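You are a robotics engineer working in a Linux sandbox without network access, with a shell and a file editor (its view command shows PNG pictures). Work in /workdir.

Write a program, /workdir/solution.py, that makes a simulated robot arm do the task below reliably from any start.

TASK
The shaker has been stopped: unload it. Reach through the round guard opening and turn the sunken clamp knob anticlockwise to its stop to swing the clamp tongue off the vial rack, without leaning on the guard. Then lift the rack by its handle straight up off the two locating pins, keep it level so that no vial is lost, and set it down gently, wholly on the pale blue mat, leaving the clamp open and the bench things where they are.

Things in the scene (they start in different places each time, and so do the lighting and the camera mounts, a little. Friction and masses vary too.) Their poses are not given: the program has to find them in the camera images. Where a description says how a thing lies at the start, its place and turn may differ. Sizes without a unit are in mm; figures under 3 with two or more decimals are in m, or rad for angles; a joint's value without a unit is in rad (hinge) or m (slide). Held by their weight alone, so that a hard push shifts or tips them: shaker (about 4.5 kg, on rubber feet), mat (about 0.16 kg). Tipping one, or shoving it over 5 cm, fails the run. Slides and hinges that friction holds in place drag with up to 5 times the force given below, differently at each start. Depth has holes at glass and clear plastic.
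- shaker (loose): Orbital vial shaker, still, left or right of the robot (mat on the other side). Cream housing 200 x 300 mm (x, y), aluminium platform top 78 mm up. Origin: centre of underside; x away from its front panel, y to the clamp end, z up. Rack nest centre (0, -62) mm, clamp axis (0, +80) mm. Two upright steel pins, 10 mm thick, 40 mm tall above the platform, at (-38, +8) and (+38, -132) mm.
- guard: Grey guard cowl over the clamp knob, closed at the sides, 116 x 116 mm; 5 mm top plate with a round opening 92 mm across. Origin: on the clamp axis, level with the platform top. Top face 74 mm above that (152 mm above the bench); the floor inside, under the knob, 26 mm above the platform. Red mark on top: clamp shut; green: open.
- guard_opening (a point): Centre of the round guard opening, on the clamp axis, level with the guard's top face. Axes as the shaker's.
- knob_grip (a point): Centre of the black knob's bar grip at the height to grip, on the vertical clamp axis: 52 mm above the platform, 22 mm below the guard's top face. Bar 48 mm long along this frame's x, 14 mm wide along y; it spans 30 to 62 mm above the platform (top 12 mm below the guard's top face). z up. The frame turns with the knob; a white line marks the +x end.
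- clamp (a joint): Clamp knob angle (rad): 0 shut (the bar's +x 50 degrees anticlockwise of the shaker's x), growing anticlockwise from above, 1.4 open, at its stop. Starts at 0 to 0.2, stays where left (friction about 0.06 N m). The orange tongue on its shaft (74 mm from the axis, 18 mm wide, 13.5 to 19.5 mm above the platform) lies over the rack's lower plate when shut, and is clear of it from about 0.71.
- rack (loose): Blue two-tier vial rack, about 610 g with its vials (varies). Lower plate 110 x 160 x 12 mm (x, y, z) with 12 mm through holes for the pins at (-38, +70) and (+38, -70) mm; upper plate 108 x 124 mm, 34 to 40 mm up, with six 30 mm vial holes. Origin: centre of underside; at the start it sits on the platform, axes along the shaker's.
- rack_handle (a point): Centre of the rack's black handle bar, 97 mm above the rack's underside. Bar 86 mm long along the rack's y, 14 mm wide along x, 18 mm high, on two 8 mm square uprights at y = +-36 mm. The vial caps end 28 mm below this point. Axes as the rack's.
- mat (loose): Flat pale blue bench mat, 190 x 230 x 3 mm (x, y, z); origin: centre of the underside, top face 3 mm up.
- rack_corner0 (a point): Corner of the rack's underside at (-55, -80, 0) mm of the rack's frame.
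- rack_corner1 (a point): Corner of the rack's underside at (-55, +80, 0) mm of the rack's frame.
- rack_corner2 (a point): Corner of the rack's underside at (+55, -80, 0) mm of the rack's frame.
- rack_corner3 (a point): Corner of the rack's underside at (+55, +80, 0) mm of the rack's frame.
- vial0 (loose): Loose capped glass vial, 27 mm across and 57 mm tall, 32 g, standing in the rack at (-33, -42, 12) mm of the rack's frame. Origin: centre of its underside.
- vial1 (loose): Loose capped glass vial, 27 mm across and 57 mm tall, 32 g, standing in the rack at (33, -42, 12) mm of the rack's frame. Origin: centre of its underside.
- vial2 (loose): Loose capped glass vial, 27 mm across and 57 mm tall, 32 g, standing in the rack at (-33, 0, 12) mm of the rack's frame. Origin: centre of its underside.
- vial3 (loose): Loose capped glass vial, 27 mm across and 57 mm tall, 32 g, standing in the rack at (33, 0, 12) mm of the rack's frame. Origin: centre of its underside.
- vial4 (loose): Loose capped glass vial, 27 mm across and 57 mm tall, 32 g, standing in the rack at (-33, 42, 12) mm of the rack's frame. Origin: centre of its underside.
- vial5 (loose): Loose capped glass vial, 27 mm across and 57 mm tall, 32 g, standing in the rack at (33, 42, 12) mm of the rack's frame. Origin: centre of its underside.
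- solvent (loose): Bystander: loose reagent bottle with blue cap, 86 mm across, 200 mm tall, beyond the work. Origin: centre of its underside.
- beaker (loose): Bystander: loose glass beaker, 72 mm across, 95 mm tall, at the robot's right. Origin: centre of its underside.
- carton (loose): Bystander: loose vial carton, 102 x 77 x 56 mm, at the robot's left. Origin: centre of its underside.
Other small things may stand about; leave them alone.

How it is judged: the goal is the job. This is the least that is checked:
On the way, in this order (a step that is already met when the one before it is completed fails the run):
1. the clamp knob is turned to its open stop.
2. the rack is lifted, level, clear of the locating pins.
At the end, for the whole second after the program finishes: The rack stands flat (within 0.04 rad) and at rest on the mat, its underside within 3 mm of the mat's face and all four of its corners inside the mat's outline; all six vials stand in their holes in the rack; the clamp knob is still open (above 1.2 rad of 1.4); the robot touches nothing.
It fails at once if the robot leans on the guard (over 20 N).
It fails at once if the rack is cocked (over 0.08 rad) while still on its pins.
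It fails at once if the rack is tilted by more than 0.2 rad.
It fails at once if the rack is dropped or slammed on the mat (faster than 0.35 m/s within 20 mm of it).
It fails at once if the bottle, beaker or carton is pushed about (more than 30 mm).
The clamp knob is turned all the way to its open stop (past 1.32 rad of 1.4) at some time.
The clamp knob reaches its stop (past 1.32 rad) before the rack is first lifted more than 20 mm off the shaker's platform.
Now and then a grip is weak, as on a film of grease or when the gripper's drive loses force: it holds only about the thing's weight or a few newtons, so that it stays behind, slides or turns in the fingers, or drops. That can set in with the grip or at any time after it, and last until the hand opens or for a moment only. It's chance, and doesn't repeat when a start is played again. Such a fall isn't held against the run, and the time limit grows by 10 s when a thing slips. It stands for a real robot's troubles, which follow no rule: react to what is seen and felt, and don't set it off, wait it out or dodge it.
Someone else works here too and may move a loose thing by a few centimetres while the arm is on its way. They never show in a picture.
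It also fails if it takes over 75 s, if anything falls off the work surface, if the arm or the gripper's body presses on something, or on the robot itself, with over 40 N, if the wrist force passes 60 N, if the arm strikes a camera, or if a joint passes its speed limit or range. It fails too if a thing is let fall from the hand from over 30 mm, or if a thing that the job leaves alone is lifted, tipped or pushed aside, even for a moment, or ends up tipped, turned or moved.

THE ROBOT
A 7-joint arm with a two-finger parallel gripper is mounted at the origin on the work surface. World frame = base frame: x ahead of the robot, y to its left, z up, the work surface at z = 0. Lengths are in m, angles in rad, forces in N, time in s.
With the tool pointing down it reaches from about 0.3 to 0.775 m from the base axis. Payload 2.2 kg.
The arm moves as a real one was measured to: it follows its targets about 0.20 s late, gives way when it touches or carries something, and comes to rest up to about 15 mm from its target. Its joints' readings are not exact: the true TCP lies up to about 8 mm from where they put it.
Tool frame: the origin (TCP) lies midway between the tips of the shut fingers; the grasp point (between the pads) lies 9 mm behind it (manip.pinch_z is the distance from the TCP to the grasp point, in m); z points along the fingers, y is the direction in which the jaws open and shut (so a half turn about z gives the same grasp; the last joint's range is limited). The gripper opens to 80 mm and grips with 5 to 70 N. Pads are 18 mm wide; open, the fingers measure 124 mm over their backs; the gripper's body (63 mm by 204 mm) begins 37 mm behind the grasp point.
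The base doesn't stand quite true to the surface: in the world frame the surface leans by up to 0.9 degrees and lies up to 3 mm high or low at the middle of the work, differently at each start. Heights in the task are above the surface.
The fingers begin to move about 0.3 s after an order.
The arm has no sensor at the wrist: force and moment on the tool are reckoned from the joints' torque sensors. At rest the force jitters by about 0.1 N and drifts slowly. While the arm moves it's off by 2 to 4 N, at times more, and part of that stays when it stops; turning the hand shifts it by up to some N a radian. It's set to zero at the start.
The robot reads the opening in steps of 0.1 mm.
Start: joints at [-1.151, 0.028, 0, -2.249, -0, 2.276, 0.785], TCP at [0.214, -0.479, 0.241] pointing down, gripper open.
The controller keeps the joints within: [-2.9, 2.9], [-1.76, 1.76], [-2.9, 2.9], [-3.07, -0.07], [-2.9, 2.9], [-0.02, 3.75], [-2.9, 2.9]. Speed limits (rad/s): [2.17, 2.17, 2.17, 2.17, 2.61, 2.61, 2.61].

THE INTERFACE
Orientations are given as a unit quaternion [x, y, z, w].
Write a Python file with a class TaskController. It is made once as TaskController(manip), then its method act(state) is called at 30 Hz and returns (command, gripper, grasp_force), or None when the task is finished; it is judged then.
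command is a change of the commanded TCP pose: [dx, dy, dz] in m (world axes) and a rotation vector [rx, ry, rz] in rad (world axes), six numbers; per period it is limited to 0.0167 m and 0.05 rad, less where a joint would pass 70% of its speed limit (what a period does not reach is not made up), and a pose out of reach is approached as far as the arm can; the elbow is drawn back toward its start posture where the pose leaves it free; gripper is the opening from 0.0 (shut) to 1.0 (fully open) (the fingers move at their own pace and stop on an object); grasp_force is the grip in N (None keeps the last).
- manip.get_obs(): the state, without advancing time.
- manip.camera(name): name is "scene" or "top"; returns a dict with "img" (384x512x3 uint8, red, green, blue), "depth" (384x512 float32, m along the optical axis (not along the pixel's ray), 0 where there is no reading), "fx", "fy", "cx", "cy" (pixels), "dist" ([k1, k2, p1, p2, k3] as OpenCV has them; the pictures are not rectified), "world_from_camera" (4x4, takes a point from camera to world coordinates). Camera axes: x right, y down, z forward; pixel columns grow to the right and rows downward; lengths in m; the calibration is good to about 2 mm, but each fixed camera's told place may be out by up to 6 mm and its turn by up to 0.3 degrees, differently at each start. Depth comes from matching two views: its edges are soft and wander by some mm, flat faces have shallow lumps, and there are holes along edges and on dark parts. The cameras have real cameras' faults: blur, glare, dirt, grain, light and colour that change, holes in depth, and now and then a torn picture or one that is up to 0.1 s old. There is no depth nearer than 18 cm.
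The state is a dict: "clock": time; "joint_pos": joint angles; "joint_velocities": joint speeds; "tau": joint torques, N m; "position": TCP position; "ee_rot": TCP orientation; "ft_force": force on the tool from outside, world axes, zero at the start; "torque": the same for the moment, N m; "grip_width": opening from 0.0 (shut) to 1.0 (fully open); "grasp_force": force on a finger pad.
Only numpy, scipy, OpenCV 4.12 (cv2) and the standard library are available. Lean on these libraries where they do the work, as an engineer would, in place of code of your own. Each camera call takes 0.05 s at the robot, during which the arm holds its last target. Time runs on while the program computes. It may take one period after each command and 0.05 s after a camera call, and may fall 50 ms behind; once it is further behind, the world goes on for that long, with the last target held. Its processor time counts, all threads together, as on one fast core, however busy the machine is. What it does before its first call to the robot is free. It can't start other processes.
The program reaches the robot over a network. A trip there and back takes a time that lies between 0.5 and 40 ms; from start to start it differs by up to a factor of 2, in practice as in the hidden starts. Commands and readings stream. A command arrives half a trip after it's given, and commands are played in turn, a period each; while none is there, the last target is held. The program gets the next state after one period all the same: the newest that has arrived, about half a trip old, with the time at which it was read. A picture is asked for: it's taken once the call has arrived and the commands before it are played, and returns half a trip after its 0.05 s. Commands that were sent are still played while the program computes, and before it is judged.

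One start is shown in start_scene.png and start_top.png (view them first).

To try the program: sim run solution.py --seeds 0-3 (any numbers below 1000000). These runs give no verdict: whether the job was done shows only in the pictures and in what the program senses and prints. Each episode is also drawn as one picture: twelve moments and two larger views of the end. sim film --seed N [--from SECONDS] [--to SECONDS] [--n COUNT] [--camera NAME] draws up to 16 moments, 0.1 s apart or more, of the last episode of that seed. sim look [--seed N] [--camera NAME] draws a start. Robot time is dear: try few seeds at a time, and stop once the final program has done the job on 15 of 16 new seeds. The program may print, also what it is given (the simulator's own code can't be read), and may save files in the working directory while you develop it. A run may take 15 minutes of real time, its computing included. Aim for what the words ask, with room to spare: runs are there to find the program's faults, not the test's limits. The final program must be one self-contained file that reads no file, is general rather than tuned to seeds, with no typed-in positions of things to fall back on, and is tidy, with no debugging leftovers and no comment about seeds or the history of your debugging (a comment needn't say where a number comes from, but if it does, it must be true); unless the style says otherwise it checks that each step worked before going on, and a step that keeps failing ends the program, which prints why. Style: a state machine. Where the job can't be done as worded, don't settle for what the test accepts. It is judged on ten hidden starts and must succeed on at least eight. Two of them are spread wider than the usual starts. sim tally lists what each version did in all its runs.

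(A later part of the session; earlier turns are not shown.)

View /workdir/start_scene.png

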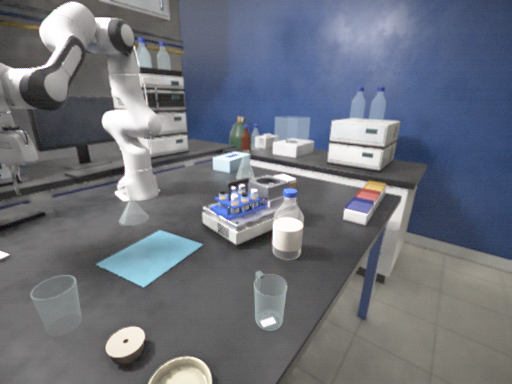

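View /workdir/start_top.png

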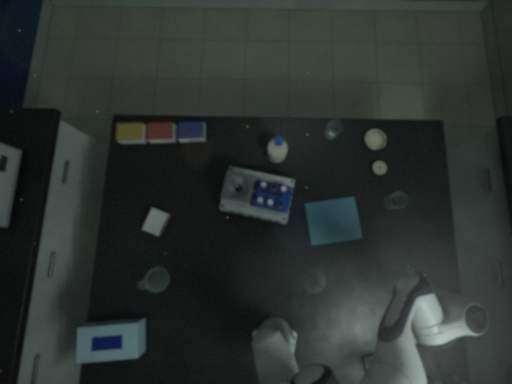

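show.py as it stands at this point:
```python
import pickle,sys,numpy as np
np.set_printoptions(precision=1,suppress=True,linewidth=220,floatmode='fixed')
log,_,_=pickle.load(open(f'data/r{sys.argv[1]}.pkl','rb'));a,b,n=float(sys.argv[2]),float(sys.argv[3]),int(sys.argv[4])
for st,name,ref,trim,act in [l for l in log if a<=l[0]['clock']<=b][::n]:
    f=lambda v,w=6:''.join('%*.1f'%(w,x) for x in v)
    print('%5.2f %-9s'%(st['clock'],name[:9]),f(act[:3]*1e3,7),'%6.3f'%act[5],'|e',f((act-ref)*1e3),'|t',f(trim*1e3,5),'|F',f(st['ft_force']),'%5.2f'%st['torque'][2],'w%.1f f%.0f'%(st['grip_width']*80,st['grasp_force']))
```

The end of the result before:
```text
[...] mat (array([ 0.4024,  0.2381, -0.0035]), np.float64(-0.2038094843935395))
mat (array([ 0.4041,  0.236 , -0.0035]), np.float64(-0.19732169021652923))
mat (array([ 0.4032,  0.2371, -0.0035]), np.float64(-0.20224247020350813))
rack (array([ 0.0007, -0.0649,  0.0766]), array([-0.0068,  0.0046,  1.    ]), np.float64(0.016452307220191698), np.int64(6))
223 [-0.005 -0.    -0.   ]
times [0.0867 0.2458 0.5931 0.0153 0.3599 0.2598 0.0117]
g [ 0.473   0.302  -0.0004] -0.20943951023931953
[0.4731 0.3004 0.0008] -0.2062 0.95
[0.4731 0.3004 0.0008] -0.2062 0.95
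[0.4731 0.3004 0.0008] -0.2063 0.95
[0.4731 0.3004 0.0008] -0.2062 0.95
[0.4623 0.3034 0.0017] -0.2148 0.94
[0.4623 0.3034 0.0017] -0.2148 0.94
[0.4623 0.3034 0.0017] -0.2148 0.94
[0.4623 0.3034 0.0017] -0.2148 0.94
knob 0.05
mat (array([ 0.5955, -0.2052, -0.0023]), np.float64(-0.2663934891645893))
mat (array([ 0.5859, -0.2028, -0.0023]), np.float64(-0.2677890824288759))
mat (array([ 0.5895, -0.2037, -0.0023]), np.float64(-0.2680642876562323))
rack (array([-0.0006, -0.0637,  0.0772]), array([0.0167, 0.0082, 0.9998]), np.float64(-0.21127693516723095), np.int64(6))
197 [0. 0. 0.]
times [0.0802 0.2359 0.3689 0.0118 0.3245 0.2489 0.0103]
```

```bash
cd /workdir; sim run dev.py --seeds 0-1
```

```text
seed 0: ran (62.05 s, 1.59 s of it while the program computed)
  peaks (forces smoothed over 0.04 s; joint_speed as a share of its limit): {'wrist_N': 7.78, 'joint_speed': 0.44}
  printed:
    tag 598_116
      0.0 SIGHT_KNOB off [0. 0. 0.] shk [598.2 116.9  11.8] -0.249 mat [ 521.2 -247.5] 0.14 tipK [-227.3 -750.    81.9] tipH [-227.3 -608.    58.9] w 80.0 f 0 knob 0.100 [0.97, 0.96]
      7.7 GRIP_KNOB  off [-2.7 -2.5  3.2] shk [598.2 116.9  12. ] -0.247 mat [ 521.2 -247.5] 0.14 tipK [ 0.9  0.2 40.9] tipH [  0.9 142.2  17.9] w 31.9 f 0 knob 0.100 [0.95]
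     10.7 TURN_KNOB  off [-2.7 -2.5  3.2] shk [598.2 116.9  12. ] -0.247 mat [ 521.2 -247.5] 0.14 tipK [  0.4  -0.3 -28.5] tipH [  0.4 141.7 -51.5] w 13.9 f 57 knob 0.100 []
    [ 16.4 s] TURN_KNOB: no stop felt (-0.12 rad short of it); trying again
     16.4 INSPECT    off [-2.7 -2.5  3.2] shk [598.2 116.9  12. ] -0.247 mat [ 521.2 -247.5] 0.14 tipK [ 4.3 -0.9 30.4] tipH [  4.3 141.1   7.4] w 28.0 f 0 knob 1.400 []
     19.0 SIGHT_KNOB off [-2.7 -2.5  3.2] shk [598.2 116.9  12.1] -0.248 mat [ 521.2 -247.5] 0.14 tipK [-283.4    0.8  144.3] tipH [-283.4  142.8  121.3] w 28.0 f 0 knob 1.350 [0.96]
     24.3 GRIP_KNOB  off [-2.  -3.1  9.9] shk [598.1 117.1  12.1] -0.246 mat [ 521.2 -247.5] 0.14 tipK [-0.1  0.2 39.6] tipH [ -0.1 142.2  16.6] w 31.9 f 0 knob 1.350 [0.95]
     27.3 TURN_KNOB  off [-2.  -3.1  9.9] shk [598.1 117.1  12.1] -0.246 mat [ 521.2 -247.5] 0.14 tipK [  2.    1.5 -28.7] tipH [  2.  143.5 -51.7] w 13.9 f 58 knob 1.350 []
    [ 30.9 s] TURN_KNOB: no stop felt (-0.11 rad short of it); trying again
     30.9 INSPECT    off [-2.  -3.1  9.9] shk [598.1 117.1  12.1] -0.246 mat [ 521.2 -247.5] 0.14 tipK [ 2.1  3.6 29.2] tipH [  2.1 145.6   6.2] w 28.0 f 0 knob 1.400 []
     33.5 SIGHT_KNOB off [-2.  -3.1  9.9] shk [598.2 117.   11.9] -0.248 mat [ 521.2 -247.5] 0.14 tipK [-282.4    0.6  151.1] tipH [-282.4  142.6  128.1] w 28.0 f 0 knob 1.300 [0.96]
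     38.9 GRIP_KNOB  off [-2.8 -3.1  8.9] shk [598.  117.   11.9] -0.245 mat [ 521.2 -247.5] 0.14 tipK [-0.2  0.4 40.2] tipH [ -0.2 142.4  17.2] w 31.9 f 0 knob 1.300 [0.95]
     42.0 TURN_KNOB  off [-2.8 -3.1  8.9] shk [598.  117.   11.9] -0.245 mat [ 521.2 -247.5] 0.14 tipK [  1.6   1.3 -28.4] tipH [  1.6 143.3 -51.4] w 14.4 f 56 knob 1.300 []
    [ 45.9 s] TURN_KNOB: no stop felt (-0.11 rad short of it); trying again
     45.9 INSPECT    off [-2.8 -3.1  8.9] shk [598.  117.   11.9] -0.245 mat [ 521.2 -247.5] 0.14 tipK [ 1.8  3.3 29.7] tipH [  1.8 145.3   6.7] w 28.0 f 0 knob 1.400 []
     48.5 SIGHT_KNOB off [-2.8 -3.1  8.9] shk [598.2 116.9  12.1] -0.249 mat [ 521.2 -247.5] 0.14 tipK [-283.3    0.5  149.9] tipH [-283.3  142.5  126.9] w 28.0 f 0 knob 1.250 [0.96]
     53.7 GRIP_KNOB  off [-1.8 -2.8  9.4] shk [598.  116.9  12. ] -0.245 mat [ 521.2 -247.5] 0.14 tipK [ 0.3  0.7 39.6] tipH [  0.3 142.7  16.6] w 31.9 f 0 knob 1.250 [0.95]
     56.8 TURN_KNOB  off [-1.8 -2.8  9.4] shk [598.  116.9  12. ] -0.245 mat [ 521.2 -247.5] 0.14 tipK [  2.5   1.8 -28.3] tipH [  2.5 143.8 -51.3] w 15.0 f 54 knob 1.250 []
    [ 60.7 s] TURN_KNOB: giving up: no stop felt (-0.12 rad short of it) (failure 4 of this step)
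     60.7 TURN_KNOB  off [-1.8 -2.8  9.4] shk [598.  116.9  12. ] -0.245 mat [ 521.2 -247.5] 0.14 tipK [ 2.5  4.  30.3] tipH [  2.5 146.    7.3] w 28.0 f 0 knob 1.400 []
    rack in mat [103.  292.8  74.2] margin -272.6
seed 1: ran (63.73 s, 2.19 s of it while the program computed)
  peaks (forces smoothed over 0.04 s; joint_speed as a share of its limit): {'wrist_N': 7.99, 'joint_speed': 0.38}
  printed:
    tag 423_-299
      0.0 SIGHT_KNOB off [0. 0. 0.] shk [ 423.2 -299.5   -1.3] 0.223 mat [600.6 314.7] -0.06 tipK [-246.4 -207.9   87.7] tipH [-246.4  -65.9   64.7] w 80.0 f 0 knob 0.100 [0.97, 0.97]
      8.0 GRIP_KNOB  off [-6.3  1.4 -7.7] shk [ 423.2 -299.6   -1.2] 0.223 mat [600.6 314.7] -0.06 tipK [-0.1 -0.2 39.2] tipH [ -0.1 141.8  16.2] w 31.9 f 0 knob 0.100 [0.96]
     11.1 TURN_KNOB  off [-6.3  1.4 -7.7] shk [ 423.2 -299.6   -1.2] 0.223 mat [600.6 314.7] -0.06 tipK [ -0.4   0.1 -28.6] tipH [ -0.4 142.1 -51.6] w 13.9 f 58 knob 0.100 []
    [ 16.4 s] TURN_KNOB: no stop felt (-0.06 rad short of it); trying again
     16.4 INSPECT    off [-6.3  1.4 -7.7] shk [ 423.2 -299.6   -1.2] 0.223 mat [600.6 314.7] -0.06 tipK [ 0.1 -2.5 27.7] tipH [  0.1 139.5   4.7] w 28.0 f 0 knob 1.400 []
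     19.1 SIGHT_KNOB off [-6.3  1.4 -7.7] shk [ 423.3 -299.5   -1.3] 0.224 mat [600.6 314.7] -0.06 tipK [-310.1 -134.4  149.4] tipH [-310.1    7.6  126.4] w 28.0 f 0 knob 1.250 [0.96]
     25.0 GRIP_KNOB  off [-5.9  1.6 -8.9] shk [ 423.3 -299.5   -1.2] 0.222 mat [600.6 314.7] -0.06 tipK [-0.1 -0.1 40.5] tipH [ -0.1 141.9  17.5] w 31.9 f 0 knob 1.250 [0.95]
     28.1 TURN_KNOB  off [-5.9  1.6 -8.9] shk [ 423.3 -299.5   -1.2] 0.222 mat [600.6 314.7] -0.06 tipK [ -0.5  -0.3 -28.4] tipH [ -0.5 141.7 -51.4] w 14.9 f 54 knob 1.250 []
    [ 31.9 s] TURN_KNOB: no stop felt (-0.09 rad short of it); trying again
     31.9 INSPECT    off [-5.9  1.6 -8.9] shk [ 423.3 -299.5   -1.2] 0.222 mat [600.6 314.7] -0.06 tipK [ 0.9 -2.2 27.6] tipH [  0.9 139.8   4.6] w 28.0 f 0 knob 1.400 []
     34.6 SIGHT_KNOB off [-5.9  1.6 -8.9] shk [ 423.3 -299.5   -1.3] 0.224 mat [600.6 314.7] -0.06 tipK [-309.7 -134.   148.1] tipH [-309.7    8.   125.1] w 28.0 f 0 knob 1.300 [0.96]
     40.4 GRIP_KNOB  off [-6.1  1.3 -8. ] shk [ 423.3 -299.5   -1.3] 0.222 mat [600.6 314.7] -0.06 tipK [ 0.2 -0.4 39.9] tipH [  0.2 141.6  16.9] w 31.9 f 0 knob 1.300 [0.95]
     43.5 TURN_KNOB  off [-6.1  1.3 -8. ] shk [ 423.3 -299.5   -1.3] 0.222 mat [600.6 314.7] -0.06 tipK [ -0.7  -0.6 -28.3] tipH [ -0.7 141.4 -51.3] w 14.2 f 56 knob 1.300 []
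    [ 47.2 s] TURN_KNOB: no stop felt (-0.09 rad short of it); trying again
     47.2 INSPECT    off [-6.1  1.3 -8. ] shk [ 423.3 -299.5   -1.3] 0.222 mat [600.6 314.7] -0.06 tipK [ 0.5 -2.3 27.6] tipH [  0.5 139.7   4.6] w 28.0 f 0 knob 1.400 []
     49.9 SIGHT_KNOB off [-6.1  1.3 -8. ] shk [ 423.4 -299.6   -1.3] 0.223 mat [600.6 314.7] -0.06 tipK [-309.8 -134.8  149. ] tipH [-309.8    7.2  126. ] w 28.0 f 0 knob 1.350 [0.96]
     55.6 GRIP_KNOB  off [-6.   1.4 -8.4] shk [ 423.2 -299.6   -1.3] 0.223 mat [600.6 314.7] -0.06 tipK [-0.  -0.2 40.3] tipH [ -0.  141.8  17.3] w 31.9 f 0 knob 1.350 [0.96]
     58.7 TURN_KNOB  off [-6.   1.4 -8.4] shk [ 423.2 -299.6   -1.3] 0.223 mat [600.6 314.7] -0.06 tipK [ -0.5  -0.5 -28.4] tipH [ -0.5 141.5 -51.4] w 13.7 f 58 knob 1.350 []
    [ 62.4 s] TURN_KNOB: giving up: no stop felt (-0.14 rad short of it) (failure 4 of this step)
     62.4 TURN_KNOB  off [-6.   1.4 -8.4] shk [ 423.2 -299.6   -1.3] 0.223 mat [600.6 314.7] -0.06 tipK [ 0.9 -2.4 27.6] tipH [  0.9 139.6   4.6] w 28.0 f 0 knob 1.400 []
    rack in mat [-125.8 -682.9   75.7] margin -659.9
seed 0 drawn, picture: /workdir/pics/film_8_0.png
seed 1 drawn, picture: /workdir/pics/film_8_1.png
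2 run
```

```bash
cd /workdir; python3 show.py 598_116 5 16.5 4; echo; python3 show.py 423_-299 10 16.5 4
```

```text
 5.02 SIGHT_KNO   626.2  196.3  217.6  0.751 |e    7.2   4.4  12.9 -10.0   6.6  28.1 |t   3.4  3.9 -3.3  9.6 -9.9  3.5 |F  -11.0  -8.3  -2.0  0.71 w31.9 f0
 5.15 SIGHT_KNO   624.4  194.6  201.2  0.744 |e    5.4   2.7  -3.5  -4.3   6.1  20.8 |t   1.8  2.6 -2.7 12.7-13.0 -2.9 |F  -11.1  -9.2  -1.1  0.75 w31.9 f0
 5.28 SIGHT_KNO   624.0  193.5  196.2  0.735 |e    4.9   1.6  -8.5   1.1   3.3  11.7 |t   0.6  1.9 -1.5 13.4-14.9 -7.5 |F  -11.1  -9.5   0.4  0.75 w31.9 f0
 5.42 SIGHT_KNO   624.6  193.4  196.0  0.727 |e    5.5   1.5  -8.7   5.3   0.1   3.9 |t   0.6  1.9 -1.5 13.4-14.9 -7.5 |F  -11.1  -9.0   0.2  0.75 w31.9 f0
 5.55 SIGHT_KNO   624.4  193.3  197.2  0.722 |e    5.4   1.4  -7.4   5.8  -1.9  -1.3 |t   0.6  1.9 -1.5 13.4-14.9 -7.5 |F  -10.8  -9.1  -0.2  0.72 w31.9 f0
 5.68 SIGHT_KNO   624.1  193.5  198.2  0.718 |e    5.0   1.6  -6.5   5.1  -3.0  -4.9 |t   0.6  1.9 -1.5 13.4-14.9 -7.5 |F  -10.8  -9.4  -0.6  0.74 w31.9 f0
 5.82 SIGHT_KNO   623.8  193.7  198.4  0.715 |e    4.8   1.8  -6.2   4.3  -3.4  -8.1 |t   0.6  1.9 -1.5 13.4-14.9 -7.5 |F  -10.7  -9.1  -0.8  0.72 w31.9 f0
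 6.70 SIGHT_KNO   623.8  193.6  198.3  0.709 |e    3.7   0.7  -5.2   2.2  -3.9 -15.6 |t  -0.6  1.2 -0.3 12.2-13.4 -3.4 |F  -10.4  -8.8  -0.9  0.69 w31.9 f0
 6.83 SIGHT_KNO   623.7  193.6  198.3  0.709 |e    2.2  -0.9  -3.4   2.0  -3.9 -16.8 |t  -2.2  0.4  1.3 11.0-11.3  2.5 |F  -10.5  -8.8  -0.9  0.69 w31.9 f0
 6.97 SIGHT_KNO   623.5  194.1  198.0  0.713 |e    1.9  -0.4  -3.8   1.3  -3.5 -12.3 |t  -3.6  0.1  2.9 10.1 -9.3  8.0 |F  -10.6  -8.9  -0.6  0.71 w31.9 f0
 7.10 SIGHT_KNO   623.2  194.8  198.0  0.719 |e    1.7   0.3  -3.7   1.0  -3.5  -6.5 |t  -4.4  0.0  4.5  9.5 -7.4 11.9 |F  -10.8  -8.7  -0.9  0.72 w31.9 f0
 7.23 SIGHT_KNO   623.2  195.3  199.1  0.724 |e    1.6   0.8  -2.6   1.4  -4.9  -1.6 |t  -5.2 -0.3  5.8  8.8 -5.2 13.6 |F  -10.4  -8.3  -1.2  0.68 w31.9 f0
 7.37 SIGHT_KNO   623.1  195.3  200.6  0.727 |e    1.6   0.8  -1.1   1.8  -6.6   1.7 |t  -6.0 -0.8  6.6  7.8 -2.2 13.3 |F  -10.3  -8.8  -1.5  0.69 w31.9 f0
 7.50 SIGHT_KNO   622.9  195.0  201.9  0.729 |e    1.3   0.5   0.2   1.9  -7.8   2.9 |t  -6.7 -1.1  6.7  6.7  1.3 11.8 |F   -9.7  -8.9  -1.7  0.66 w31.9 f0
 7.63 SIGHT_KNO   622.6  194.6  202.5  0.728 |e    1.0   0.1   0.8   1.7  -8.0   2.4 |t  -7.3 -1.2  6.3  5.7  5.0 10.3 |F   -9.4  -8.4  -1.9  0.64 w31.9 f0
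 7.77 GRIP_KNOB   622.2  194.3  202.4  0.727 |e    0.6  -0.2   1.3   1.3  -7.4   1.2 |t  -7.7 -1.2  5.9  4.8  8.6  9.3 |F   -9.0  -8.1  -1.9  0.61 w31.9 f0
 7.90 GRIP_KNOB   621.6  194.2  201.8  0.726 |e    0.1  -0.3   2.6   0.5  -5.2  -0.1 |t  -7.9 -1.0  5.7  4.3 11.6  9.1 |F   -8.8  -8.0  -1.4  0.60 w31.9 f0
 8.03 GRIP_KNOB   620.9  194.1  200.9  0.725 |e   -0.7  -0.4   4.8  -0.5  -2.5  -0.8 |t  -7.7 -0.8  5.4  4.4 13.5  9.4 |F   -8.7  -8.2  -1.1  0.60 w31.9 f0
 8.17 GRIP_KNOB   619.9  194.0  199.7  0.725 |e   -1.6  -0.6   7.6  -1.5   0.1  -0.9 |t  -7.0 -0.6  4.8  5.0 14.1 10.0 |F   -8.6  -8.0  -0.8  0.59 w31.9 f0
 8.30 GRIP_KNOB   618.5  193.6  197.8  0.725 |e   -3.0  -1.0  10.8  -2.9   4.0  -0.6 |t  -5.9 -0.1  3.5  6.4 12.7 10.4 |F   -9.0  -8.2   0.2  0.63 w31.9 f0
 8.43 GRIP_KNOB   616.7  193.1  195.2  0.726 |e   -4.8  -1.7  13.9  -4.7   9.3  -0.0 |t  -4.4  0.5  1.9  8.5  9.3 10.6 |F   -9.7  -8.6   0.7  0.67 w31.9 f0
 8.57 GRIP_KNOB   615.5  192.8  190.6  0.726 |e   -5.9  -2.0  15.6  -6.0  15.0   0.5 |t  -2.8  1.4  0.3 11.4  3.9 10.4 |F   -9.4  -8.2   0.9  0.65 w31.9 f0
 8.70 GRIP_KNOB   616.2  193.5  183.8  0.726 |e   -5.1  -1.5  15.3  -4.3  13.8   0.7 |t  -1.2  2.2 -1.3 14.0 -2.1 10.0 |F  -10.3  -8.5   0.8  0.70 w31.9 f0
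 8.83 GRIP_KNOB   617.6  194.4  175.3  0.726 |e   -3.7  -0.7  13.3  -1.5   9.7   0.7 |t   0.4  2.6 -2.8 15.5 -6.9  9.6 |F  -10.1  -8.1   0.2  0.68 w31.9 f0
 8.97 GRIP_KNOB   619.1  195.2  166.6  0.726 |e   -2.2   0.1  10.9   0.8   5.1   0.5 |t   1.6  2.7 -3.8 15.4-10.2  9.3 |F  -10.8  -9.1   0.5  0.73 w31.9 f0
 9.10 GRIP_KNOB   620.4  195.6  158.3  0.726 |e   -0.8   0.4   8.6   2.1   1.4   0.2 |t   2.3  2.4 -3.9 14.4-11.7  9.1 |F  -11.5  -9.4  -0.2  0.77 w31.9 f0
 9.23 GRIP_KNOB   621.5  195.6  151.2  0.726 |e    0.3   0.4   6.6   2.0  -1.0  -0.0 |t   2.4  2.1 -3.3 13.2-11.5  9.0 |F  -11.3  -9.1   0.6  0.76 w31.9 f0
 9.37 GRIP_KNOB   622.1  195.4  145.3  0.726 |e    0.9   0.1   5.1   1.3  -1.8  -0.2 |t   2.0  1.9 -2.5 12.3-10.6  9.1 |F   -9.9  -8.4   0.7  0.68 w31.9 f0
 9.50 GRIP_KNOB   622.2  195.3  141.0  0.726 |e    1.0  -0.0   4.1   0.4  -1.5  -0.2 |t   1.5  1.9 -1.7 11.9 -9.6  9.3 |F  -10.1  -8.8  -0.1  0.68 w31.9 f0
 9.63 GRIP_KNOB   622.1  195.3  137.9  0.726 |e    0.9  -0.0   3.2  -0.2  -0.8  -0.1 |t   1.0  1.9 -1.3 11.9 -9.0  9.4 |F  -10.4  -9.2   0.2  0.71 w31.9 f0
 9.77 GRIP_KNOB   621.8  195.5  135.6  0.726 |e    0.6   0.1   1.9  -0.3  -0.1   0.0 |t   0.6  1.8 -1.2 12.0 -8.8  9.4 |F  -10.6 -10.0   0.4  0.73 w31.9 f0
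 9.90 GRIP_KNOB   621.4  195.6  134.2  0.726 |e    0.2   0.2   0.5  -0.3   0.4   0.1 |t   0.4  1.7 -1.3 12.2 -9.0  9.3 |F  -10.3 -10.1   0.8  0.72 w31.9 f0
10.03 GRIP_KNOB   621.1  195.6  133.6  0.726 |e   -0.0   0.2  -0.2  -0.1   0.5   0.2 |t   0.4  1.7 -1.3 12.3 -9.1  9.3 |F  -10.4 -10.3   0.9  0.74 w31.9 f0
10.17 GRIP_KNOB   621.1  195.5  133.4  0.726 |e   -0.0   0.1  -0.3   0.1   0.3   0.1 |t   0.4  1.7 -1.3 12.3 -9.1  9.3 |F  -10.3 -10.1   1.1  0.72 w31.9 f0
10.30 GRIP_KNOB   621.2  195.4  133.4  0.726 |e    0.0   0.1  -0.3   0.2   0.2   0.0 |t   0.4  1.7 -1.3 12.3 -9.1  9.3 |F  -10.2 -10.3   1.1  0.73 w31.9 f0
10.43 GRIP_KNOB   621.2  195.4  133.3  0.726 |e    0.0   0.1  -0.4   0.3   0.2   0.0 |t   0.4  1.7 -1.3 12.3 -9.1  9.3 |F  -10.2 -10.3   1.1  0.73 w24.4 f0
10.57 GRIP_KNOB   621.6  195.0  133.3  0.727 |e    0.4  -0.3  -0.4   0.9  -0.8   1.5 |t   0.4  1.7 -1.3 12.3 -9.1  9.3 |F  -10.5 -11.0   0.9  0.96 w14.0 f57
10.70 GRIP_KNOB   621.5  195.0  133.3  0.731 |e    0.4  -0.3  -0.5  -0.0  -1.1   5.0 |t   0.4  1.7 -1.3 12.3 -9.1  9.3 |F  -10.8 -10.6   2.6  0.86 w13.9 f57
10.83 TURN_KNOB   621.5  195.0  133.2  0.731 |e    0.4  -0.4  -0.5  -0.9  -1.1  -6.6 |t   0.4  1.7 -1.3 12.3 -9.1  9.3 |F  -11.1 -10.7   3.7  0.86 w13.9 f57
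10.97 TURN_KNOB   621.5  195.0  133.2  0.735 |e    0.4  -0.4  -0.5  -1.5  -0.8 -38.9 |t   0.4  1.7 -1.3 12.3 -9.1  9.3 |F  -11.1 -10.7   3.9  0.78 w13.9 f57
11.10 TURN_KNOB   621.7  195.3  133.3  0.752 |e    0.6  -0.1  -0.4  -1.2  -1.5 -79.6 |t   0.4  1.7 -1.3 12.3 -9.1  9.3 |F  -10.4 -12.1   1.0  0.86 w13.6 f59
11.23 TURN_KNOB   621.7  195.2  133.3  0.783 |e    0.6  -0.1  -0.4  -1.5  -0.9-125.8 |t   0.4  1.7 -1.3 12.3 -9.1  9.3 |F  -10.7 -11.0   0.3  0.49 w13.6 f58
11.37 TURN_KNOB   621.8  195.2  133.3  0.838 |e    0.6  -0.2  -0.4  -1.6  -0.6-165.6 |t   0.4  1.7 -1.3 12.3 -9.1  9.3 |F  -11.1 -11.4  -0.5  0.54 w13.6 f58
11.50 TURN_KNOB   621.9  195.1  133.3  0.914 |e    0.7  -0.3  -0.4  -1.4  -0.4-196.9 |t   0.4  1.7 -1.3 12.3 -9.1  9.3 |F  -10.0 -11.2  -1.7  0.51 w13.6 f59
11.63 TURN_KNOB   622.0  195.0  133.3  1.006 |e    0.8  -0.3  -0.4   1.7   0.9-220.8 |t   0.4  1.7 -1.3 12.3 -9.1  9.3 |F   -9.3 -11.3  -0.6  0.50 w13.6 f59
11.77 TURN_KNOB   622.2  195.0  133.3  1.111 |e    1.0  -0.4  -0.4   4.8   1.8-235.1 |t   0.4  1.7 -1.3 12.3 -9.1  9.3 |F   -8.0 -12.0  -1.1  0.50 w13.6 f59
11.90 TURN_KNOB   622.3  194.9  133.3  1.225 |e    1.2  -0.5  -0.4   5.3   1.2-238.9 |t   0.4  1.7 -1.3 12.3 -9.1  9.3 |F   -5.7 -12.6  -1.9  0.47 w13.6 f59
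12.03 TURN_KNOB   622.5  194.9  133.3  1.342 |e    1.4  -0.5  -0.4   5.5   0.3-233.5 |t   0.4  1.7 -1.3 12.3 -9.1  9.3 |F   -5.5 -13.7  -2.7  0.51 w13.6 f59
12.17 TURN_KNOB   622.7  194.7  133.3  1.458 |e    1.6  -0.6  -0.4   5.6  -0.8-218.9 |t   0.4  1.7 -1.3 12.3 -9.1  9.3 |F   -6.8 -15.7  -1.3  0.58 w13.6 f59
12.30 TURN_KNOB   622.9  194.6  133.3  1.567 |e    1.7  -0.8  -0.4   6.2  -1.7-196.9 |t   0.4  1.7 -1.3 12.3 -9.1  9.3 |F   -5.4 -13.0  -2.2  0.48 w13.6 f59
12.43 TURN_KNOB   623.0  194.6  133.3  1.664 |e    1.9  -0.7  -0.4   6.6  -2.9-167.5 |t   0.4  1.7 -1.3 12.3 -9.1  9.3 |F   -4.2 -15.3  -2.3  0.69 w13.6 f60
12.57 TURN_KNOB   623.2  194.5  133.3  1.747 |e    2.0  -0.9  -0.4   6.7  -4.1-131.8 |t   0.4  1.7 -1.3 12.3 -9.1  9.3 |F   -2.4 -13.4  -1.7  0.45 w13.6 f60
12.70 TURN_KNOB   623.3  194.5  133.3  1.811 |e    2.1  -0.9  -0.4   6.9  -5.4 -91.8 |t   0.4  1.7 -1.3 12.3 -9.1  9.3 |F   -1.9 -14.0  -1.9  0.46 w13.6 f60
12.83 TURN_KNOB   623.4  194.5  133.3  1.854 |e    2.2  -0.9  -0.4   7.2  -6.4 -51.6 |t   0.4  1.7 -1.3 12.3 -9.1  9.3 |F   -0.9 -13.7  -1.7  0.43 w13.6 f60
12.97 TURN_KNOB   623.4  194.5  133.3  1.876 |e    2.3  -0.8  -0.4   7.3  -7.0 -29.8 |t   0.4  1.7 -1.3 12.3 -9.1  9.3 |F   -0.8 -14.5  -1.5  0.46 w13.6 f60
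13.10 TURN_KNOB   623.5  194.5  133.3  1.884 |e    2.3  -0.8  -0.4   7.3  -6.8 -48.2 |t   0.4  1.7 -1.3 12.3 -9.1  9.3 |F   -0.5 -14.3  -1.6  0.45 w13.6 f60
13.23 TURN_KNOB   623.5  194.5  133.3  1.898 |e    2.3  -0.8  -0.4   7.4  -6.7 -60.6 |t   0.4  1.7 -1.3 12.3 -9.1  9.3 |F   -0.4 -14.7  -1.6  0.46 w13.6 f60
13.37 TURN_KNOB   623.5  194.6  133.3  1.922 |e    2.4  -0.8  -0.4   7.4  -6.8 -64.2 |t   0.4  1.7 -1.3 12.3 -9.1  9.3 |F   -1.2 -15.0  -1.5  0.49 w13.6 f60
13.50 TURN_KNOB   623.6  194.6  133.3  1.947 |e    2.4  -0.8  -0.4   7.5  -7.0 -65.0 |t   0.4  1.7 -1.3 12.3 -9.1  9.3 |F   -1.8 -14.2  -1.5  0.45 w13.6 f60
13.63 TURN_KNOB   623.6  194.6  133.3  1.974 |e    2.5  -0.8  -0.4   7.6  -7.2 -65.0 |t   0.4  1.7 -1.3 12.3 -9.1  9.3 |F   -1.3 -14.9  -1.9  0.49 w13.6 f60
13.77 TURN_KNOB   623.7  194.6  133.3  2.001 |e    2.5  -0.8  -0.4   7.1  -7.6 -64.5 |t   0.4  1.7 -1.3 12.3 -9.1  9.3 |F   -0.7 -14.8  -1.6  0.47 w13.6 f60
13.90 TURN_KNOB   623.7  194.6  133.2  2.028 |e    2.6  -0.8  -0.5   6.5  -8.1 -64.0 |t   0.4  1.7 -1.3 12.3 -9.1  9.3 |F   -1.6 -14.2   0.6  0.42 w13.6 f60
14.03 TURN_KNOB   623.8  194.6  133.2  2.056 |e    2.6  -0.7  -0.5   5.8  -8.6 -63.5 |t   0.4  1.7 -1.3 12.3 -9.1  9.3 |F   -2.0 -14.1   1.6  0.41 w13.6 f60
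14.17 TURN_KNOB   623.8  194.6  133.2  2.072 |e    2.6  -0.7  -0.6   5.3  -8.6 -74.1 |t   0.4  1.7 -1.3 12.3 -9.1  9.3 |F   -2.9 -14.1   3.0 -0.25 w13.6 f61
14.30 TURN_KNOB   623.8  194.6  133.2  2.084 |e    2.6  -0.7  -0.6   4.7  -8.5 -88.8 |t   0.4  1.7 -1.3 12.3 -9.1  9.3 |F   -3.2 -14.0   3.1 -0.56 w13.6 f61
14.43 TURN_KNOB   623.9  194.4  133.1  2.105 |e    2.7  -0.9  -0.6   4.4  -8.6 -94.0 |t   0.4  1.7 -1.3 12.3 -9.1  9.3 |F   -1.8 -14.7   2.2 -0.39 w13.7 f61
14.57 TURN_KNOB   623.9  194.4  133.1  2.125 |e    2.7  -0.9  -0.6   4.9  -8.2-101.1 |t   0.4  1.7 -1.3 12.3 -9.1  9.3 |F   -2.7 -15.0   3.0 -0.75 w13.9 f63
14.70 TURN_KNOB   623.9  194.4  133.1  2.141 |e    2.7  -0.9  -0.6   5.8  -7.6-111.6 |t   0.4  1.7 -1.3 12.3 -9.1  9.3 |F   -2.3 -14.7   2.4 -1.02 w14.0 f65
14.83 TURN_KNOB   624.0  194.2  133.1  2.168 |e    2.8  -1.2  -0.6   6.2  -9.1 -13.2 |t   0.4  1.7 -1.3 12.3 -9.1  9.3 |F   -1.2 -14.9   1.7 -0.77 w14.4 f65
14.97 TURN_KNOB   624.0  194.1  133.1  2.166 |e    0.0   0.0   0.0  -0.1   0.5   0.1 |t  -2.5  2.9 -0.6  3.5 -0.3-21.4 |F   -1.9 -14.4   2.5 -0.67 w14.4 f64
15.10 TURN_KNOB   624.0  194.2  132.9  2.156 |e   -0.0   0.0  -0.1   1.0   1.4  -9.9 |t  -2.5  2.9 -0.6  3.5 -0.3-21.4 |F   -2.0 -15.8   2.5  0.62 w15.0 f19
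15.23 TURN_KNOB   624.0  194.2  132.9  2.153 |e   -0.0   0.0  -0.1  -0.0   1.2 -13.1 |t  -2.5  2.9 -0.6  3.5 -0.3-21.4 |F   -2.2 -16.2   2.6  0.66 w15.0 f18
15.37 TURN_KNOB   623.6  194.5  132.6  2.152 |e   -0.4   0.4  -0.5  -0.6   1.8 -14.3 |t  -2.5  2.9 -0.6  3.5 -0.3-21.4 |F   -3.3 -15.8  -0.9  0.75 w19.6 f0
15.50 TURN_KNOB   623.1  195.5  132.3  2.152 |e   -1.0   1.4  -1.0  -1.1   2.5 -14.1 |t  -2.3  2.7 -0.5  3.6 -0.6-20.0 |F   -3.4 -16.1  -0.7  0.76 w27.3 f0
15.63 TURN_KNOB   622.9  196.0  132.2  2.152 |e   -1.2   1.9  -6.5  -1.5   2.6 -14.7 |t  -1.8  1.9 -0.0  4.4 -2.1-14.1 |F   -3.0 -16.3  -0.9  0.79 w28.0 f0
15.77 TURN_KNOB   622.9  195.7  132.1  2.150 |e   -1.2   1.8 -18.0  -1.9   2.6 -15.9 |t  -1.2  1.1  0.8  5.5 -3.6 -7.9 |F   -2.9 -16.0  -1.0  0.77 w28.0 f0
15.90 TURN_KNOB   623.9  195.0  134.5  2.149 |e   -0.3   1.3 -30.6  -1.2  -0.9 -17.5 |t  -0.8  0.5  2.4  6.4 -4.2 -1.5 |F   -3.6 -15.3  -2.2  0.72 w28.0 f0
16.03 TURN_KNOB   625.9  194.4  144.4  2.151 |e    1.6   0.9 -36.2   1.0  -9.1 -15.3 |t  -1.3  0.0  4.0  6.2 -1.1  4.9 |F   -2.4 -14.8  -2.4  0.69 w28.0 f0
16.17 TURN_KNOB   626.8  193.7  161.2  2.156 |e    2.4   0.3 -31.9   1.4 -11.2 -10.5 |t  -2.4 -0.1  5.6  5.4  3.5 10.1 |F   -2.7 -14.7  -2.6  0.66 w28.0 f0
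16.30 TURN_KNOB   626.4  193.1  180.1  2.161 |e    2.0  -0.2 -20.1   0.9 -10.0  -5.3 |t  -3.4 -0.0  7.2  4.7  8.1 13.5 |F   -2.9 -15.4  -1.1  0.70 w28.0 f0
16.43 INSPECT     625.1  192.6  195.3  2.165 |e    0.7  -0.6  -7.5   0.3  -7.1  -1.0 |t  -4.1  0.3  8.6  4.4 11.9 14.9 |F   -3.2 -15.4  -1.1  0.70 w28.0 f0

10.02 GRIP_KNOB   413.5 -223.5  132.8  1.196 |e    0.3  -0.2   1.6  -0.4   1.3   0.4 |t   0.1 -1.1 -2.3-20.2 -4.6 -6.0 |F   -3.1  10.4   1.2  0.74 w31.9 f0
10.15 GRIP_KNOB   413.6 -223.5  131.0  1.196 |e    0.3  -0.3   0.2  -0.5   1.0   0.4 |t  -0.0 -1.0 -1.8-19.9 -5.3 -6.3 |F   -2.5  10.1   1.8  0.69 w31.9 f0
10.28 GRIP_KNOB   413.5 -223.5  130.3  1.196 |e    0.3  -0.3  -0.5  -0.7   0.7   0.4 |t  -0.2 -0.8 -1.5-19.6 -5.8 -6.5 |F   -2.3   9.9   1.5  0.66 w31.9 f0
10.42 GRIP_KNOB   413.5 -223.5  130.3  1.196 |e    0.3  -0.3  -0.5  -0.9   0.5   0.5 |t  -0.2 -0.8 -1.5-19.6 -5.8 -6.5 |F   -2.2  10.0   1.5  0.67 w31.9 f0
10.55 GRIP_KNOB   413.6 -223.5  130.3  1.196 |e    0.3  -0.3  -0.5  -1.1   0.4   0.5 |t  -0.2 -0.8 -1.5-19.6 -5.8 -6.5 |F   -2.2  10.1   1.6  0.67 w31.9 f0
10.68 GRIP_KNOB   413.6 -223.5  130.3  1.196 |e    0.3  -0.3  -0.5  -1.2   0.5   0.5 |t  -0.2 -0.8 -1.5-19.6 -5.8 -6.5 |F   -2.2  10.0   1.6  0.67 w29.8 f0
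10.82 GRIP_KNOB   413.6 -223.6  130.3  1.197 |e    0.3  -0.3  -0.5  -1.3   0.5   0.5 |t  -0.2 -0.8 -1.5-19.6 -5.8 -6.5 |F   -2.1  10.0   1.5  0.66 w18.1 f0
10.95 GRIP_KNOB   412.8 -223.2  130.2  1.197 |e   -0.4   0.0  -0.6  -1.1   1.3   0.6 |t  -0.2 -0.8 -1.5-19.6 -5.8 -6.5 |F   -2.8  10.2   2.5  0.81 w13.9 f58
11.08 TURN_KNOB   412.8 -223.2  130.2  1.197 |e   -0.5   0.0  -0.6  -1.3   1.3  -2.4 |t  -0.2 -0.8 -1.5-19.6 -5.8 -6.5 |F   -2.8  10.3   2.6  0.80 w13.9 f58
11.22 TURN_KNOB   412.8 -223.2  130.2  1.197 |e   -0.4   0.0  -0.6  -1.6   1.4 -26.4 |t  -0.2 -0.8 -1.5-19.6 -5.8 -6.5 |F   -2.8  10.2   2.6  0.80 w13.9 f58
11.35 TURN_KNOB   412.8 -223.2  130.2  1.198 |e   -0.4   0.0  -0.6  -3.0   1.9 -71.7 |t  -0.2 -0.8 -1.5-19.6 -5.8 -6.5 |F   -2.8   9.9   2.4  0.75 w13.9 f58
11.48 TURN_KNOB   412.8 -223.2  130.2  1.213 |e   -0.4   0.0  -0.6  -4.8   2.4-124.9 |t  -0.2 -0.8 -1.5-19.6 -5.8 -6.5 |F   -2.8  10.0   3.3  0.36 w13.7 f57
11.62 TURN_KNOB   412.8 -223.2  130.2  1.254 |e   -0.4   0.0  -0.6  -5.4   2.5-170.8 |t  -0.2 -0.8 -1.5-19.6 -5.8 -6.5 |F   -3.9  10.5   3.3  0.37 w13.7 f57
11.75 TURN_KNOB   412.8 -223.2  130.2  1.321 |e   -0.5   0.0  -0.6  -6.0   2.6-205.0 |t  -0.2 -0.8 -1.5-19.6 -5.8 -6.5 |F   -4.7  11.3   3.7  0.35 w13.7 f57
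11.88 TURN_KNOB   412.7 -223.2  130.2  1.408 |e   -0.5   0.0  -0.6  -6.6   2.8-230.4 |t  -0.2 -0.8 -1.5-19.6 -5.8 -6.5 |F   -6.2  11.1   5.4  0.29 w13.7 f57
12.02 TURN_KNOB   412.7 -223.2  130.2  1.509 |e   -0.6   0.0  -0.6  -7.3   3.0-247.1 |t  -0.2 -0.8 -1.5-19.6 -5.8 -6.5 |F   -6.3  10.1   5.5  0.22 w13.7 f57
12.15 TURN_KNOB   412.6 -223.2  130.2  1.621 |e   -0.6   0.1  -0.6  -8.2   3.4-254.8 |t  -0.2 -0.8 -1.5-19.6 -5.8 -6.5 |F   -7.4   9.7   6.1  0.21 w13.7 f57
12.28 TURN_KNOB   412.5 -223.2  130.2  1.737 |e   -0.7   0.1  -0.6  -8.8   3.6-253.7 |t  -0.2 -0.8 -1.5-19.6 -5.8 -6.5 |F   -8.9  10.6   6.9  0.27 w13.7 f57
12.42 TURN_KNOB   412.5 -223.2  130.2  1.854 |e   -0.8   0.0  -0.6  -8.9   3.8-243.8 |t  -0.2 -0.8 -1.5-19.6 -5.8 -6.5 |F   -9.6  10.0   7.3  0.24 w13.7 f57
12.55 TURN_KNOB   412.4 -223.2  130.2  1.967 |e   -0.9   0.0  -0.6  -8.9   3.9-225.4 |t  -0.2 -0.8 -1.5-19.6 -5.8 -6.5 |F   -9.9  10.3   8.3  0.18 w13.7 f57
12.68 TURN_KNOB   412.3 -223.2  130.2  2.071 |e   -0.9  -0.0  -0.6  -8.8   4.0-199.3 |t  -0.2 -0.8 -1.5-19.6 -5.8 -6.5 |F  -11.0  11.2   8.9  0.17 w13.7 f57
12.82 TURN_KNOB   412.3 -223.3  130.2  2.162 |e   -1.0  -0.0  -0.6  -8.6   4.2-166.5 |t  -0.2 -0.8 -1.5-19.6 -5.8 -6.5 |F  -11.6  10.6   7.6  0.15 w13.7 f57
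12.95 TURN_KNOB   412.3 -223.5  130.2  2.237 |e   -0.9  -0.3  -0.6  -8.9   3.8-127.2 |t  -0.2 -0.8 -1.5-19.6 -5.8 -6.5 |F   -7.9   8.5   1.9  0.06 w13.6 f59
13.08 TURN_KNOB   412.3 -223.5  130.3  2.290 |e   -0.9  -0.3  -0.6  -8.7   4.0 -86.0 |t  -0.2 -0.8 -1.5-19.6 -5.8 -6.5 |F   -8.0   8.0   2.1  0.02 w13.6 f59
13.22 TURN_KNOB   412.3 -223.5  130.2  2.322 |e   -0.9  -0.3  -0.6  -8.3   4.1 -54.4 |t  -0.2 -0.8 -1.5-19.6 -5.8 -6.5 |F   -8.8   7.3   2.5  0.08 w13.6 f59
13.35 TURN_KNOB   412.3 -223.5  130.3  2.334 |e   -0.9  -0.3  -0.6  -8.3   4.0 -55.5 |t  -0.2 -0.8 -1.5-19.6 -5.8 -6.5 |F   -8.5   7.5   2.6  0.03 w13.6 f59
13.48 TURN_KNOB   412.3 -223.5  130.2  2.341 |e   -0.9  -0.3  -0.6  -8.6   4.0 -74.6 |t  -0.2 -0.8 -1.5-19.6 -5.8 -6.5 |F   -8.5   7.7   2.9 -0.01 w13.6 f59
13.62 TURN_KNOB   412.3 -223.5  130.2  2.360 |e   -0.9  -0.3  -0.6  -8.7   4.0 -82.2 |t  -0.2 -0.8 -1.5-19.6 -5.8 -6.5 |F   -8.7   7.3   2.3  0.00 w13.6 f59
13.75 TURN_KNOB   412.3 -223.5  130.2  2.385 |e   -0.9  -0.3  -0.6  -8.8   4.0 -84.6 |t  -0.2 -0.8 -1.5-19.6 -5.8 -6.5 |F   -8.7   7.6   2.2 -0.05 w13.6 f59
13.88 TURN_KNOB   412.3 -223.5  130.2  2.411 |e   -0.9  -0.3  -0.6  -8.8   4.0 -85.3 |t  -0.2 -0.8 -1.5-19.6 -5.8 -6.5 |F   -8.8   7.6   1.5 -0.08 w13.6 f59
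14.02 TURN_KNOB   412.3 -223.5  130.2  2.437 |e   -0.9  -0.3  -0.6  -8.9   4.1 -85.5 |t  -0.2 -0.8 -1.5-19.6 -5.8 -6.5 |F   -9.0   7.4   1.5 -0.09 w13.6 f59
14.15 TURN_KNOB   412.3 -223.5  130.2  2.464 |e   -0.9  -0.3  -0.6  -8.9   4.1 -85.5 |t  -0.2 -0.8 -1.5-19.6 -5.8 -6.5 |F   -9.2   7.3   1.8 -0.10 w13.6 f59
14.28 TURN_KNOB   412.3 -223.5  130.2  2.490 |e   -0.9  -0.3  -0.6  -9.0   4.1 -85.5 |t  -0.2 -0.8 -1.5-19.6 -5.8 -6.5 |F   -9.7   7.3   1.8 -0.10 w13.6 f59
14.42 TURN_KNOB   412.5 -223.7  130.2  2.518 |e   -0.8  -0.5  -0.7  -9.8   3.3 -84.6 |t  -0.2 -0.8 -1.5-19.6 -5.8 -6.5 |F  -10.1   7.5   1.9 -0.36 w13.6 f60
14.55 TURN_KNOB   412.5 -223.7  130.2  2.530 |e   -0.8  -0.5  -0.7 -10.0   3.3 -99.7 |t  -0.2 -0.8 -1.5-19.6 -5.8 -6.5 |F  -10.2   7.9   1.7 -0.85 w13.6 f60
14.68 TURN_KNOB   412.6 -223.8  130.2  2.548 |e   -0.6  -0.6  -0.7 -10.4   2.6-107.8 |t  -0.2 -0.8 -1.5-19.6 -5.8 -6.5 |F   -9.7   7.8   1.2 -0.92 w13.6 f61
14.82 TURN_KNOB   412.6 -223.8  130.2  2.564 |e   -0.6  -0.6  -0.7 -10.1   2.6 -86.4 |t  -0.2 -0.8 -1.5-19.6 -5.8 -6.5 |F   -9.7   7.8   2.0 -1.27 w13.6 f62
14.95 TURN_KNOB   412.6 -223.8  130.2  2.573 |e   -0.6  -0.6  -0.7  -9.0   2.8   1.3 |t  -0.2 -0.8 -1.5-19.6 -5.8 -6.5 |F   -9.8   9.2   2.2 -1.44 w13.7 f63
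15.08 TURN_KNOB   412.5 -223.8  130.0  2.565 |e   -0.0   0.0  -0.1  -0.1   0.0  -4.1 |t   0.5 -0.2 -0.8-10.6 -8.6 -9.5 |F   -8.0   8.2   0.8 -0.05 w14.2 f20
15.22 TURN_KNOB   412.5 -223.9  130.0  2.565 |e   -0.1   0.0  -0.1  -0.0   0.0  -4.1 |t   0.5 -0.2 -0.8-10.6 -8.6 -9.5 |F   -8.1   8.3   1.3 -0.04 w14.2 f20
15.35 TURN_KNOB   412.5 -223.9  130.0  2.565 |e   -0.1   0.0  -0.1  -0.1   0.1  -4.1 |t   0.5 -0.2 -0.8-10.6 -8.6 -9.5 |F   -8.1   8.0   1.2  0.10 w14.6 f2
15.48 TURN_KNOB   412.6 -223.7  130.0  2.566 |e   -0.0   0.1  -0.2  -0.2   0.2  -3.8 |t   0.5 -0.2 -0.8-10.6 -8.6 -9.5 |F   -8.1   8.0   0.5  0.10 w24.7 f0
15.62 TURN_KNOB   412.6 -223.7  130.0  2.566 |e    0.0   0.2  -2.2  -0.4   0.3  -3.5 |t   0.4 -0.3 -0.7-10.4 -8.7 -8.1 |F   -8.1   7.8   0.3  0.11 w27.7 f0
15.75 TURN_KNOB   412.6 -223.7  130.0  2.566 |e   -0.1   0.2 -10.8  -0.5   0.4  -3.4 |t   0.4 -0.4 -0.6-10.1 -8.9 -6.2 |F   -8.3   7.9   0.3  0.11 w28.0 f0
15.88 TURN_KNOB   412.7 -223.7  130.3  2.566 |e   -0.1   0.2 -24.1  -1.0  -0.1  -3.4 |t   0.4 -0.5  0.6 -9.7 -9.0 -4.3 |F   -8.6   8.0  -0.2  0.13 w28.0 f0
16.02 TURN_KNOB   413.9 -224.5  135.1  2.566 |e    0.9  -0.5 -35.0  -4.6  -5.3  -3.3 |t  -0.0 -0.4  2.2 -8.0 -7.2 -2.5 |F   -9.5   7.4  -0.5  0.22 w28.0 f0
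16.15 TURN_KNOB   414.9 -225.3  147.7  2.566 |e    1.7  -1.4 -36.8  -7.0  -5.2  -3.5 |t  -0.8  0.2  3.8 -5.0 -4.4 -0.6 |F   -8.5   5.9  -1.4  0.24 w28.0 f0
16.28 TURN_KNOB   415.4 -226.0  165.5  2.566 |e    2.1  -2.0 -29.0  -9.6  -3.3  -3.6 |t  -1.8  1.1  5.4 -1.1 -2.3  1.3 |F   -8.3   7.8  -0.4  0.13 w28.0 f0
16.42 TURN_KNOB   414.9 -225.9  182.8  2.566 |e    1.5  -1.9 -15.3 -11.9  -1.5  -3.5 |t  -2.7  2.0  7.0  3.7 -1.0  3.2 |F   -8.0   6.0   0.5  0.21 w28.0 f0
```

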